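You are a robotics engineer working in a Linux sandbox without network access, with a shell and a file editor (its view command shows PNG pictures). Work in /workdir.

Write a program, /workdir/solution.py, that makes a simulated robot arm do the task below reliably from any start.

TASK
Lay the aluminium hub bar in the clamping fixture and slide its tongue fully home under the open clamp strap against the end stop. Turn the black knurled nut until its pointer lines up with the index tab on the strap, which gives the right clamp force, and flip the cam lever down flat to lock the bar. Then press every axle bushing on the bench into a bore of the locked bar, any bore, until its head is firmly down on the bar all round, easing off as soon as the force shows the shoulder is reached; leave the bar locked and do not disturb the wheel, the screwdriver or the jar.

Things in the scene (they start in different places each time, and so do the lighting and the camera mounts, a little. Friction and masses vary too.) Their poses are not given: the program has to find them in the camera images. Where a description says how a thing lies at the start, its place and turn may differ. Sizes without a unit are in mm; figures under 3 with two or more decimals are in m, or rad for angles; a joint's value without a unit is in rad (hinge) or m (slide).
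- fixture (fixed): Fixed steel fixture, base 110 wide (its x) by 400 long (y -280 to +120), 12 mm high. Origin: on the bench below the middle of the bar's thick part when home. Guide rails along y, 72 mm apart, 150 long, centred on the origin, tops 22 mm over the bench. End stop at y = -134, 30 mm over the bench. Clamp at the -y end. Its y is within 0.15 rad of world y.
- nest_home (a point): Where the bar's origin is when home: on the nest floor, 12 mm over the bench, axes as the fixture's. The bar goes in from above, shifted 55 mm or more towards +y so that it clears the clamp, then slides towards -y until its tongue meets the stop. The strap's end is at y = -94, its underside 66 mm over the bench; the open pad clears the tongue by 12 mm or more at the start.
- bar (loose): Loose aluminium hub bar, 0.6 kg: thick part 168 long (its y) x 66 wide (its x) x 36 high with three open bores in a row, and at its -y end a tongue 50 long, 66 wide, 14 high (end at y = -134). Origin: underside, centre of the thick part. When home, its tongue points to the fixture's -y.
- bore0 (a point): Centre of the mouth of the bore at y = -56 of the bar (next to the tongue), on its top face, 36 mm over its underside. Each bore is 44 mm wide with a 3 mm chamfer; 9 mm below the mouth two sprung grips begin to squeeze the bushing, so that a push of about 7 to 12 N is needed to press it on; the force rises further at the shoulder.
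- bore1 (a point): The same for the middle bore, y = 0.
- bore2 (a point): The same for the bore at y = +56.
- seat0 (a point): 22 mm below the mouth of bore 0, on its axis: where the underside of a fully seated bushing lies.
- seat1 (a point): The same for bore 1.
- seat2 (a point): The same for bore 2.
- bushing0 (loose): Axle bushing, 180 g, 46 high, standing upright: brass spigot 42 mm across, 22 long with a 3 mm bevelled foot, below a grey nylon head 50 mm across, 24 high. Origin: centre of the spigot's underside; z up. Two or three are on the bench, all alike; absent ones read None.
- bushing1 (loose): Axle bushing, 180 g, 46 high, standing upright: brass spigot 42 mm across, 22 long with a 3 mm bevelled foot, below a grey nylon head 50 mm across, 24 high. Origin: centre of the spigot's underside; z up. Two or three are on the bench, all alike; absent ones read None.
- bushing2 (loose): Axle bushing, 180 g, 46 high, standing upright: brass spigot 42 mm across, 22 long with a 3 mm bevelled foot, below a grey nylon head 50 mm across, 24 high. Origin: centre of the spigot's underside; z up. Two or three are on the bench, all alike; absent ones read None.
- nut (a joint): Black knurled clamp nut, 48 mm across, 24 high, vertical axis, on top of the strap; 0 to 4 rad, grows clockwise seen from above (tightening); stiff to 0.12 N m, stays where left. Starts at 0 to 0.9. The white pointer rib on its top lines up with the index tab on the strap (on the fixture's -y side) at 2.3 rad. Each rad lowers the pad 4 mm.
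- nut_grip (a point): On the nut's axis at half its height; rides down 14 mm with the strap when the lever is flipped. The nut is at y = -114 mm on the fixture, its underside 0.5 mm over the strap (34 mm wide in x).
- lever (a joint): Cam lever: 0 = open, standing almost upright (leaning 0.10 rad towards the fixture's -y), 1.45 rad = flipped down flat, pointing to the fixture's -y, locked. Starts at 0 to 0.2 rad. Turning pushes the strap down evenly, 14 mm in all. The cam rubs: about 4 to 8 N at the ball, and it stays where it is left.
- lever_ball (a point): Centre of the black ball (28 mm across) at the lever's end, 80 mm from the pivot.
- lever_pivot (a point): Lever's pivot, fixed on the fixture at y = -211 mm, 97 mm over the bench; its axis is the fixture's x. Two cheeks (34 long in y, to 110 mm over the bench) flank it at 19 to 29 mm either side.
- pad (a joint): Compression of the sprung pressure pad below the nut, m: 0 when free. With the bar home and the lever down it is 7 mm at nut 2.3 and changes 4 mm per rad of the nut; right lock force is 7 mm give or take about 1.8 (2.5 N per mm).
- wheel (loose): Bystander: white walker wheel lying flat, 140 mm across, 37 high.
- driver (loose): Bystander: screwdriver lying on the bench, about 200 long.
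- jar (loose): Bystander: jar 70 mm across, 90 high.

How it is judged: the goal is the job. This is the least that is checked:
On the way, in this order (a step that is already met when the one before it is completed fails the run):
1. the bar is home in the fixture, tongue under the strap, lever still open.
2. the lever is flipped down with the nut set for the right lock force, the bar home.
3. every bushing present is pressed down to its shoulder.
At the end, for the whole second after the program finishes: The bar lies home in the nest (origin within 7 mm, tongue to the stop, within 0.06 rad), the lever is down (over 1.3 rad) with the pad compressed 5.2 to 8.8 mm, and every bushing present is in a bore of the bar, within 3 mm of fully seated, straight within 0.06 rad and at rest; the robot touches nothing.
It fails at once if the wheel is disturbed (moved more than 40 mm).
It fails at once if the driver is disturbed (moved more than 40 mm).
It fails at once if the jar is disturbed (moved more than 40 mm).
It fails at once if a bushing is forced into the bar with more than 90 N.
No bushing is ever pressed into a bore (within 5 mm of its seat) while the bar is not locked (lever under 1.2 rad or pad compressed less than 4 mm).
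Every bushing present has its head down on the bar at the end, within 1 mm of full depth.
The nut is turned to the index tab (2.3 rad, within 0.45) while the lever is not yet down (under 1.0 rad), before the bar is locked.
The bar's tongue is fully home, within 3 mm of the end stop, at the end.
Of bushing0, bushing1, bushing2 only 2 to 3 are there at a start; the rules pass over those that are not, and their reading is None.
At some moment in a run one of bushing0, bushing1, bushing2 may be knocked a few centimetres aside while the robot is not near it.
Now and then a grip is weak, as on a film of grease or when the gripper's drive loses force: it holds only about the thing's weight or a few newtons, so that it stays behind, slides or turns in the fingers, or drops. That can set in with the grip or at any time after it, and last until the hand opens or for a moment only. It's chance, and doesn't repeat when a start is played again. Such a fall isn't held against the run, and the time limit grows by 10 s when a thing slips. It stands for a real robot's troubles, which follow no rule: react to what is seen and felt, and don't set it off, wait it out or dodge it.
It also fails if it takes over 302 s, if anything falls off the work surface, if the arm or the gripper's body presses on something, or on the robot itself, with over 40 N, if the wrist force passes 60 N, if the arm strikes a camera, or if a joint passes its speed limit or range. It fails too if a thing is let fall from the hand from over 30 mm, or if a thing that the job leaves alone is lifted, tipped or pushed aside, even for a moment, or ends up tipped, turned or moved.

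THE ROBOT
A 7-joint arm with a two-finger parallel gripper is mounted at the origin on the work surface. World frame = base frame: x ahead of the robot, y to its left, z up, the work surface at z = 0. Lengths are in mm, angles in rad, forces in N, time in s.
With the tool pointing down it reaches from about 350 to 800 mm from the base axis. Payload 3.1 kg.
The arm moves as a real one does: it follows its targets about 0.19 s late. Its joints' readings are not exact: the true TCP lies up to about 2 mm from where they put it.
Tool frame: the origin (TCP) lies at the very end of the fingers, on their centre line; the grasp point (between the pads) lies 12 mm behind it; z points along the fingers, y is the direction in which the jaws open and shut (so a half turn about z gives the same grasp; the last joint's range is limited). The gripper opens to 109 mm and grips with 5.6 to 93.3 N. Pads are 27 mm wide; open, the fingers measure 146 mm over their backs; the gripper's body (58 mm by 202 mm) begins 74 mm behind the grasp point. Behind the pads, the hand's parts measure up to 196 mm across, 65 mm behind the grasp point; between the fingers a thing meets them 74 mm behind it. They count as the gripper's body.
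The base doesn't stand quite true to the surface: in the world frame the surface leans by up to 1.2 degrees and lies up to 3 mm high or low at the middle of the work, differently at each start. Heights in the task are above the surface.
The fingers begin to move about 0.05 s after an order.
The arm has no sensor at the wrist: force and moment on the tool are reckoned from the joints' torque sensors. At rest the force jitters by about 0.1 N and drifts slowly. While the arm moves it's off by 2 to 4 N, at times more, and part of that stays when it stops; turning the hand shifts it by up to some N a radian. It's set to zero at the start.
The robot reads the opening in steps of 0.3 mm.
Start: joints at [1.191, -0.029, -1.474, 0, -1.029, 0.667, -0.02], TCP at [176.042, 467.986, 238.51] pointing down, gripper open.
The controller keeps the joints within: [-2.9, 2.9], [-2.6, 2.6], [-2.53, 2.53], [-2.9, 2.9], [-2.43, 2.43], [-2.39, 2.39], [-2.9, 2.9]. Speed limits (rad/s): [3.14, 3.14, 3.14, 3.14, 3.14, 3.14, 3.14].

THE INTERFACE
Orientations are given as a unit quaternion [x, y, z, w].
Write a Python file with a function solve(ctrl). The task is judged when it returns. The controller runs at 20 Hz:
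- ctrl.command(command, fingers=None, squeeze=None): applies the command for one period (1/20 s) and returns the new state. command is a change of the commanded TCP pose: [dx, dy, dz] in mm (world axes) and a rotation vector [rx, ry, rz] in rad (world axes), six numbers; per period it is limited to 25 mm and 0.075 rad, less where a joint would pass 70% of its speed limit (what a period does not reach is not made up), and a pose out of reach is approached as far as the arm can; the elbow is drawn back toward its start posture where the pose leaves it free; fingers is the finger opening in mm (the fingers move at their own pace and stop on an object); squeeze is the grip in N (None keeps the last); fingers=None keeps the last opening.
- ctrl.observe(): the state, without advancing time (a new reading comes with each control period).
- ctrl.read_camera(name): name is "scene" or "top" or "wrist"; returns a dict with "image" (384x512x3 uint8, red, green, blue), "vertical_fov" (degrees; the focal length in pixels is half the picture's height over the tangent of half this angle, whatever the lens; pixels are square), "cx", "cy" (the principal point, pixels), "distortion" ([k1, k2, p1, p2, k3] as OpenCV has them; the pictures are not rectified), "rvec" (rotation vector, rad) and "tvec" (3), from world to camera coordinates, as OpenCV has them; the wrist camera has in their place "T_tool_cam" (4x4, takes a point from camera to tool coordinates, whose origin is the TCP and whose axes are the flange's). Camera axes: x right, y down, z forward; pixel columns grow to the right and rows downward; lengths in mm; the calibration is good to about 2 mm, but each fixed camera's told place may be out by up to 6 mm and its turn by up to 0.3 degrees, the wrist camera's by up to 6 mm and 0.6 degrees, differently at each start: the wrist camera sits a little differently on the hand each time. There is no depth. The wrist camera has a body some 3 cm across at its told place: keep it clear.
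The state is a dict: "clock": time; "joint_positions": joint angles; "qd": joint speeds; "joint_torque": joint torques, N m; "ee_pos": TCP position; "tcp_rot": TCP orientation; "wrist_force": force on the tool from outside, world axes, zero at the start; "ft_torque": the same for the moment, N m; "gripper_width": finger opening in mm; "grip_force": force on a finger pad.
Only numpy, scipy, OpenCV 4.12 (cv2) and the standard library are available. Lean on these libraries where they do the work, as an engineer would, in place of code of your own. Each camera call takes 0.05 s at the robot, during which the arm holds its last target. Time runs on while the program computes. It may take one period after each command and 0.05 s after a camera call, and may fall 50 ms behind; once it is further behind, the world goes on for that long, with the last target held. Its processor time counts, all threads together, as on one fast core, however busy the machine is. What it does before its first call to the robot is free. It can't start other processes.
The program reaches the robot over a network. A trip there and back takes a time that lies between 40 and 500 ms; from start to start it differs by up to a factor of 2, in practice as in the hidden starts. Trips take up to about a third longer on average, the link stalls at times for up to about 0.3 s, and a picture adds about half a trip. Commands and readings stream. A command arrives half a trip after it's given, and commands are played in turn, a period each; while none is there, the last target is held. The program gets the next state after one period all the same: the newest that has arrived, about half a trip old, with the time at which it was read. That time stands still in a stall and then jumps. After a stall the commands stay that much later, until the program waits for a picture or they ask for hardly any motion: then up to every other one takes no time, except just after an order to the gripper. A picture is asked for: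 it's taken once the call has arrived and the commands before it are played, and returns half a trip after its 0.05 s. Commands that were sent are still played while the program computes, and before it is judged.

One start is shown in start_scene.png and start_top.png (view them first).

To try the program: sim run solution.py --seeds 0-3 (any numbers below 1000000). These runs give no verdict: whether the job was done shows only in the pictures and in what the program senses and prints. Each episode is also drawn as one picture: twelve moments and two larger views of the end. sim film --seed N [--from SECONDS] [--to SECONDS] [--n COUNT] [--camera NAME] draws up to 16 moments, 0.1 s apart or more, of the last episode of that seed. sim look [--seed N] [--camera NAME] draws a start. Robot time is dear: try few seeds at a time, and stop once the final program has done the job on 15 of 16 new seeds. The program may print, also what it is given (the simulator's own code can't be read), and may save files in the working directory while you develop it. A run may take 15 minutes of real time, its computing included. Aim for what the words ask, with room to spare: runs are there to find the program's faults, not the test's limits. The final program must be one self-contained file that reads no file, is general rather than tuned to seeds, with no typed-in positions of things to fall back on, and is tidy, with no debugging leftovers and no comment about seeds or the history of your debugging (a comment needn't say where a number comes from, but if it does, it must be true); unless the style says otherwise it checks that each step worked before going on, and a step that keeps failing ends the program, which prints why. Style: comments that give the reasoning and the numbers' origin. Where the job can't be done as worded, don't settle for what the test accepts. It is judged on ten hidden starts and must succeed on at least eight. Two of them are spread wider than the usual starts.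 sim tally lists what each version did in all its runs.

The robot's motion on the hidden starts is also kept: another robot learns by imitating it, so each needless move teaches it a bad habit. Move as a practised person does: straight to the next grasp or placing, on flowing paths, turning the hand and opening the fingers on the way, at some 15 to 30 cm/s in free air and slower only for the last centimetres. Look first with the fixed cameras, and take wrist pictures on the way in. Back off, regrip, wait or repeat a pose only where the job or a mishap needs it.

View /workdir/start_scene.png

View /workdir/start_top.png

```bash
cd /workdir; ls -la; sim --help; sim run --help; sim look --help; sim film --help; nproc; python3 -V
```

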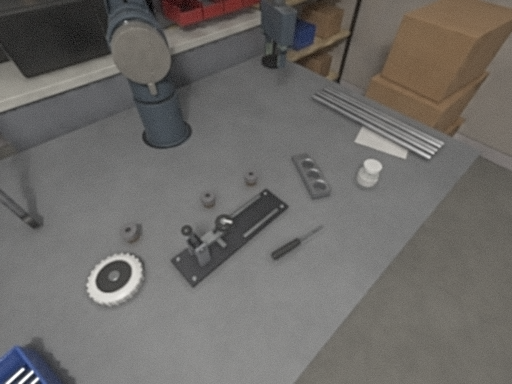

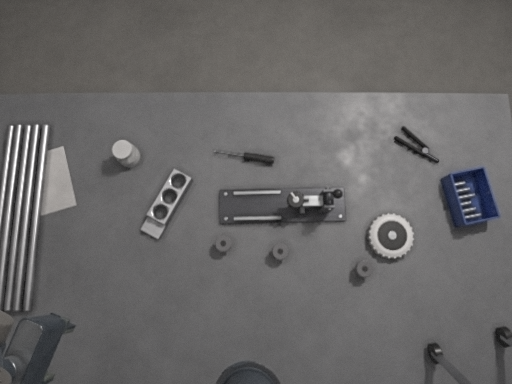

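```text
total 516
drwxr-xr-x  3 agent agent   4096 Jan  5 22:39 .
drwxr-xr-x 23 root  root    4096 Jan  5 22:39 ..
drwxr-xr-x  2 agent agent   4096 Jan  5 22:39 pics
-rw-r--r--  1 agent agent 276174 Jan  1  1970 start_scene.png
-rw-r--r--  1 agent agent 234323 Jan  1  1970 start_top.png
usage: sim [-h] {run,look,film,tally} ...

positional arguments:
  {run,look,film,tally}

options:
  -h, --help            show this help message and exit
usage: sim run [-h] [--seeds SEEDS] [--film] program

positional arguments:
  program

options:
  -h, --help     show this help message and exit
  --seeds SEEDS
  --film
usage: sim look [-h] [--seed SEED] [--camera CAMERA]

options:
  -h, --help       show this help message and exit
  --seed SEED
  --camera CAMERA
usage: sim film [-h] [--seed SEED] [--from START] [--to STOP] [--n N]
                [--camera CAMERA]

options:
  -h, --help       show this help message and exit
  --seed SEED
  --from START
  --to STOP
  --n N
  --camera CAMERA
4
Python 3.13.15
```

```bash
cd /workdir; ls -la pics; for s in 0 1 2 3; do sim look --seed $s --camera top; done; sim look --seed 0 --camera wrist; sim look --seed 0; sim tally; ls pics; python3 -c "import cv2,scipy,numpy;print(cv2.__version__,scipy.__version__,numpy.__version__)"; python3 -c "import matplotlib"
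```

```text
total 8
drwxr-xr-x 2 agent agent 4096 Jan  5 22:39 .
drwxr-xr-x 3 agent agent 4096 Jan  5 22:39 ..
picture: /workdir/pics/look_1.png
picture: /workdir/pics/look_2.png
picture: /workdir/pics/look_3.png
picture: /workdir/pics/look_4.png
picture: /workdir/pics/look_5.png
picture: /workdir/pics/look_6.png
no runs yet
look_1.png
look_2.png
look_3.png
look_4.png
look_5.png
look_6.png
4.12.0 1.16.1 2.3.5
Traceback (most recent call last):
  File "<string>", line 1, in <module>
    import matplotlib
ModuleNotFoundError: No module named 'matplotlib'
```

```bash
cd /workdir; python3 -c "
import cv2,numpy as np
I=[cv2.imread(f'pics/look_{i}.png') for i in range(1,7)]
print([i.shape for i in I])
cv2.imwrite('m.png',np.vstack([np.hstack(I[:3]),np.hstack(I[3:])]))"
```

View /workdir/m.png

```text
[(384, 512, 3), (384, 512, 3), (384, 512, 3), (384, 512, 3), (384, 512, 3), (384, 512, 3)]
```

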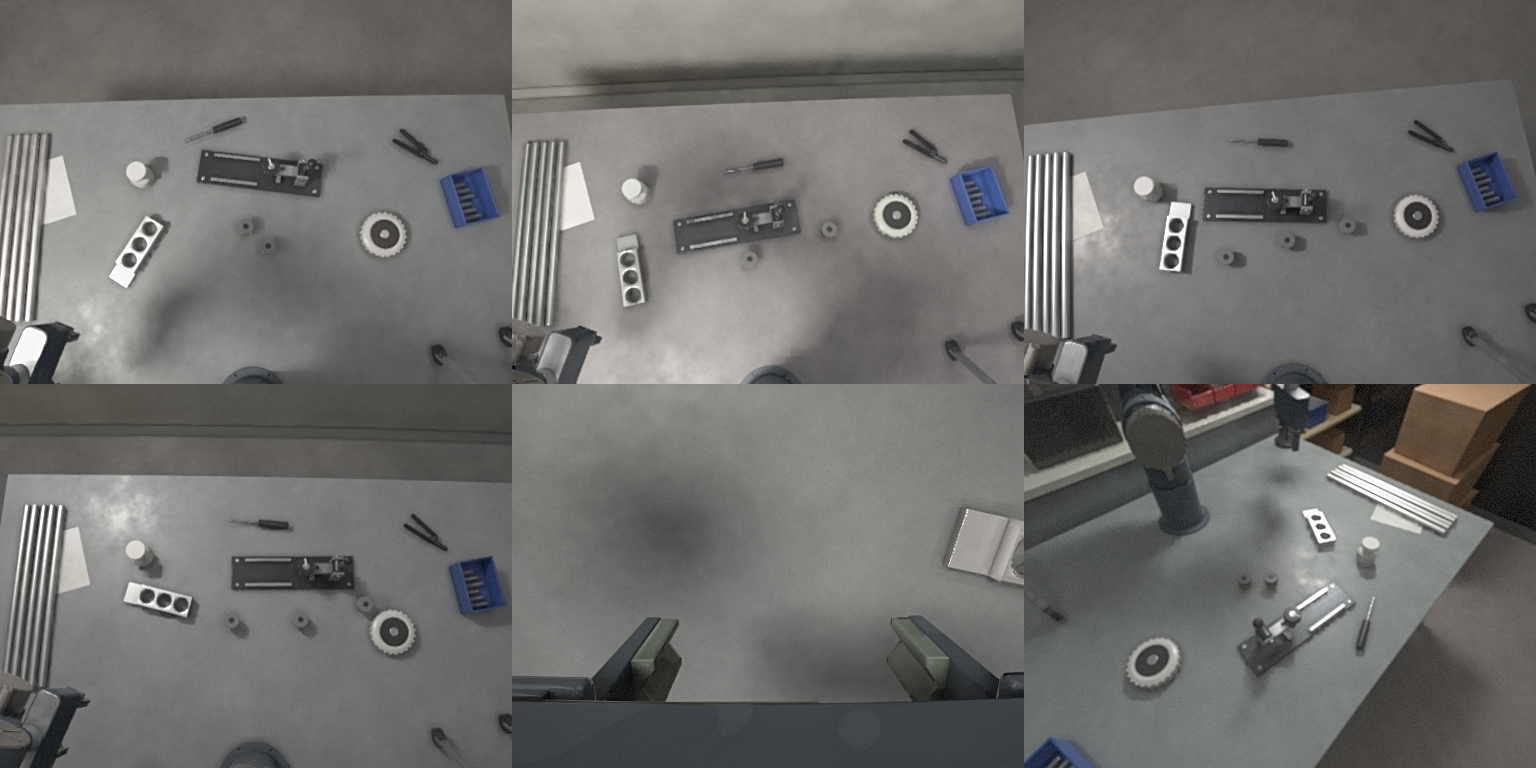

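```bash
mkdir -p /workdir/dev/data; cd /workdir; cat > dev/probe0.py <<'E'
import pickle, os, numpy as np, glob
def solve(ctrl):
    s=ctrl.observe()
    d={'state':s}
    for n in ('top','scene','wrist'):
        d[n]=ctrl.read_camera(n); print(n,ctrl.observe()['clock'])
    d['top2']=ctrl.read_camera('top')
    k=int(abs(d['top']['tvec'][0])*1e4)%1000000
    pickle.dump(d,open(f'/workdir/dev/data/s_{k}.pkl','wb'))
    print('key',k)
    print(s)
    for n in ('top','scene','wrist'): print(n,{a:b for a,b in d[n].items() if a!='image'})
E
time sim run dev/probe0.py --seeds 0-1; ls dev/data pics
```

```text
seed 0: ran (2.54 s)
  peaks (forces smoothed over 0.04 s; joint_speed as a share of its limit): {'wrist_N': 0.57, 'joint_speed': 0.0}
  printed:
    top 0.2167
    scene 0.525
    wrist 0.8167
    key 23698
    {'clock': 0.0, 'joint_positions': array([ 1.19100582e+00, -2.18645522e-02, -1.48630352e+00,  1.39927442e-03,
           -1.03159692e+00,  6.67054960e-01, -1.99805903e-02]), 'qd': array([-1.06170367e-03, -6.09684220e-03,  6.06042269e-03, -8.09250830e-04,
            2.95001359e-03,  1.31576101e-05,  6.17978224e-05]), 'joint_torque': array([-1.32503232e-01, -4.95808764e+01,  4.93690166e+01, -2.69344614e+00,
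            3.54368387e+00,  5.33993263e-05,  2.59268439e-02]), 'ee_pos': array([172.77006154, 461.62396726, 228.682539  ]), 'tcp_rot': array([-0.56920186,  0.82212725, -0.00536102, -0.00934243]), 'wrist_force': array([0., 0., 0.]), 'ft_torque': array([-0.00217942, -0.00140973, -0.00327819]), 'grip_force': 0.0, 'gripper_width': 109.32600000000001}
    top {'vertical_fov': 51.216445041356636, 'cx': 254.36351085428487, 'cy': 197.09977981416142, 'distortion': array([-0.04438374,  0.        ,  0.        ,  0.        ,  0.        ]), 'rvec': array([ 2.07909922, -2.13521107,  0.20817122]), 'tvec': array([  -2.36989733,  616.18958061, 1168.3604644 ])}
    scene {'vertical_fov': 70.79566249064241, 'cx': 258.0179657900506, 'cy': 193.7334527430323, 'distortion': array([0.01890177, 0.        , 0.        , 0.        , 0.        ]), 'rvec': array([ 2.31252549,  0.93387008, -0.31635843]), 'tvec': array([-423.5473656 , -248.95965005, 1185.84122065])}
    wrist {'vertical_fov': 55.404397947772715, 'cx': 254.61185750628186, 'cy': 192.9748755276116, 'distortion': array([-0.06449035,  0.        ,  0.        ,  0.        ,  0.        ]), 'T_tool_cam': array([[-1.36413885e-03,  9.63351625e-01,  2.68238301e-01,
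            -8.18704560e+01],
           [-9.99998675e-01, -1.55237397e-03,  4.89657702e-04,
             8.01975119e+00],
           [ 8.88118699e-04, -2.68237277e-01,  9.63352466e-01,
            -1.75724654e+02],
           [ 0.00000000e+00,  0.00000000e+00,  0.00000000e+00,
             1.00000000e+00]])}
seed 1: ran (2.39 s)
  peaks (forces smoothed over 0.04 s; joint_speed as a share of its limit): {'wrist_N': 0.66, 'joint_speed': 0.0}
  printed:
    top 0.2
    scene 0.425
    wrist 0.7583
    key 223218
    {'clock': 0.0, 'joint_positions': array([ 1.19114541e+00, -2.20109997e-02, -1.48633985e+00,  1.47957150e-03,
           -1.03159889e+00,  6.67183149e-01, -2.00042553e-02]), 'qd': array([-8.73917206e-04, -5.55631824e-03,  8.31096391e-03,  6.47155706e-04,
            4.79750983e-03, -5.82190018e-05,  5.92150215e-04]), 'joint_torque': array([-8.56477134e-01, -4.85148844e+01,  4.94605614e+01, -2.82151294e+00,
            3.74472830e+00, -6.43446967e-02,  2.54297112e-02]), 'ee_pos': array([172.65318161, 461.62148252, 228.73694551]), 'tcp_rot': array([-0.56927282,  0.82207795, -0.00533388, -0.0093725 ]), 'wrist_force': array([0., 0., 0.]), 'ft_torque': array([ 0.00323495, -0.00740143,  0.00218979]), 'grip_force': 0.0, 'gripper_width': 109.32600000000001}
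    top {'vertical_fov': 51.216445041356636, 'cx': 254.36351085428487, 'cy': 197.09977981416142, 'distortion': array([-0.04438374,  0.        ,  0.        ,  0.        ,  0.        ]), 'rvec': array([ 2.07153978, -2.15759167,  0.2073162 ]), 'tvec': array([  22.32188423,  613.4053294 , 1194.53057492])}
    scene {'vertical_fov': 70.79566249064241, 'cx': 258.0179657900506, 'cy': 193.7334527430323, 'distortion': array([0.01890177, 0.        , 0.        , 0.        , 0.        ]), 'rvec': array([ 2.28304859,  0.87497709, -0.34043986]), 'tvec': array([-443.10973613, -216.56044335, 1173.83743005])}
    wrist {'vertical_fov': 55.404397947772715, 'cx': 254.61185750628186, 'cy': 192.9748755276116, 'distortion': array([-0.06449035,  0.        ,  0.        ,  0.        ,  0.        ]), 'T_tool_cam': array([[-1.36413885e-03,  9.63351625e-01,  2.68238301e-01,
            -8.18710384e+01],
           [-9.99998675e-01, -1.55237397e-03,  4.89657702e-04,
             8.02453187e+00],
           [ 8.88118699e-04, -2.68237277e-01,  9.63352466e-01,
            -1.75728908e+02],
           [ 0.00000000e+00,  0.00000000e+00,  0.00000000e+00,
             1.00000000e+00]])}
2 run
dev/data:
s_223218.pkl
s_23698.pkl

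pics:
look_1.png
look_2.png
look_3.png
look_4.png
look_5.png
look_6.png

real	0m4.154s
user	0m0.030s
sys	0m0.015s
```

```bash
cd /workdir; rm dev/data/*; cat > dev/probe0.py <<'E'
import pickle
def solve(ctrl):
    d={'state':ctrl.observe()}
    for n in ('top','scene','wrist'):
        d[n]=ctrl.read_camera(n)
    k=int(abs(d['top']['tvec'][0])*1e4)%1000000
    pickle.dump(d,open(f'/workdir/dev/data/s_{k}.pkl','wb'))
    print('key',k,ctrl.observe()['clock'])
E
sim run dev/probe0.py --seeds 0-31 > dev/keys.txt; python3 - <<'E'
import re,os
t=open('dev/keys.txt').read()
for s,k,c in re.findall(r'seed (\d+):.*?key (\d+) (\S+)',t,re.S):
    os.rename(f'dev/data/s_{k}.pkl',f'dev/data/start{s}.pkl'); print(s,k,c,end='; ')
E
tail -3 dev/keys.txt
```

```text
0 23698 0.8167; 1 223218 0.7583; 2 465596 0.8; 3 46950 0.6167; 4 513893 0.5583; 5 492183 0.7833; 6 275258 0.5917; 7 585241 0.7833; 8 416366 0.575; 9 180023 0.6667; 10 364423 0.75; 11 314659 0.55; 12 180317 0.6167; 13 21807 0.8333; 14 271981 0.6; 15 140412 0.5833; 16 593015 0.7333; 17 24828 0.5917; 18 67465 0.8583; 19 175878 0.7; 20 300878 0.6167; 21 888790 0.6; 22 322535 0.5583; 23 235115 0.75; 24 16400 0.5667; 25 33971 0.8667; 26 118596 0.8833; 27 123978 0.8083; 28 457946 0.7917; 29 226600 0.7833; 30 164062 0.7833; 31 442268 0.8083;   printed:
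    key 442268 0.8083
32 run
```

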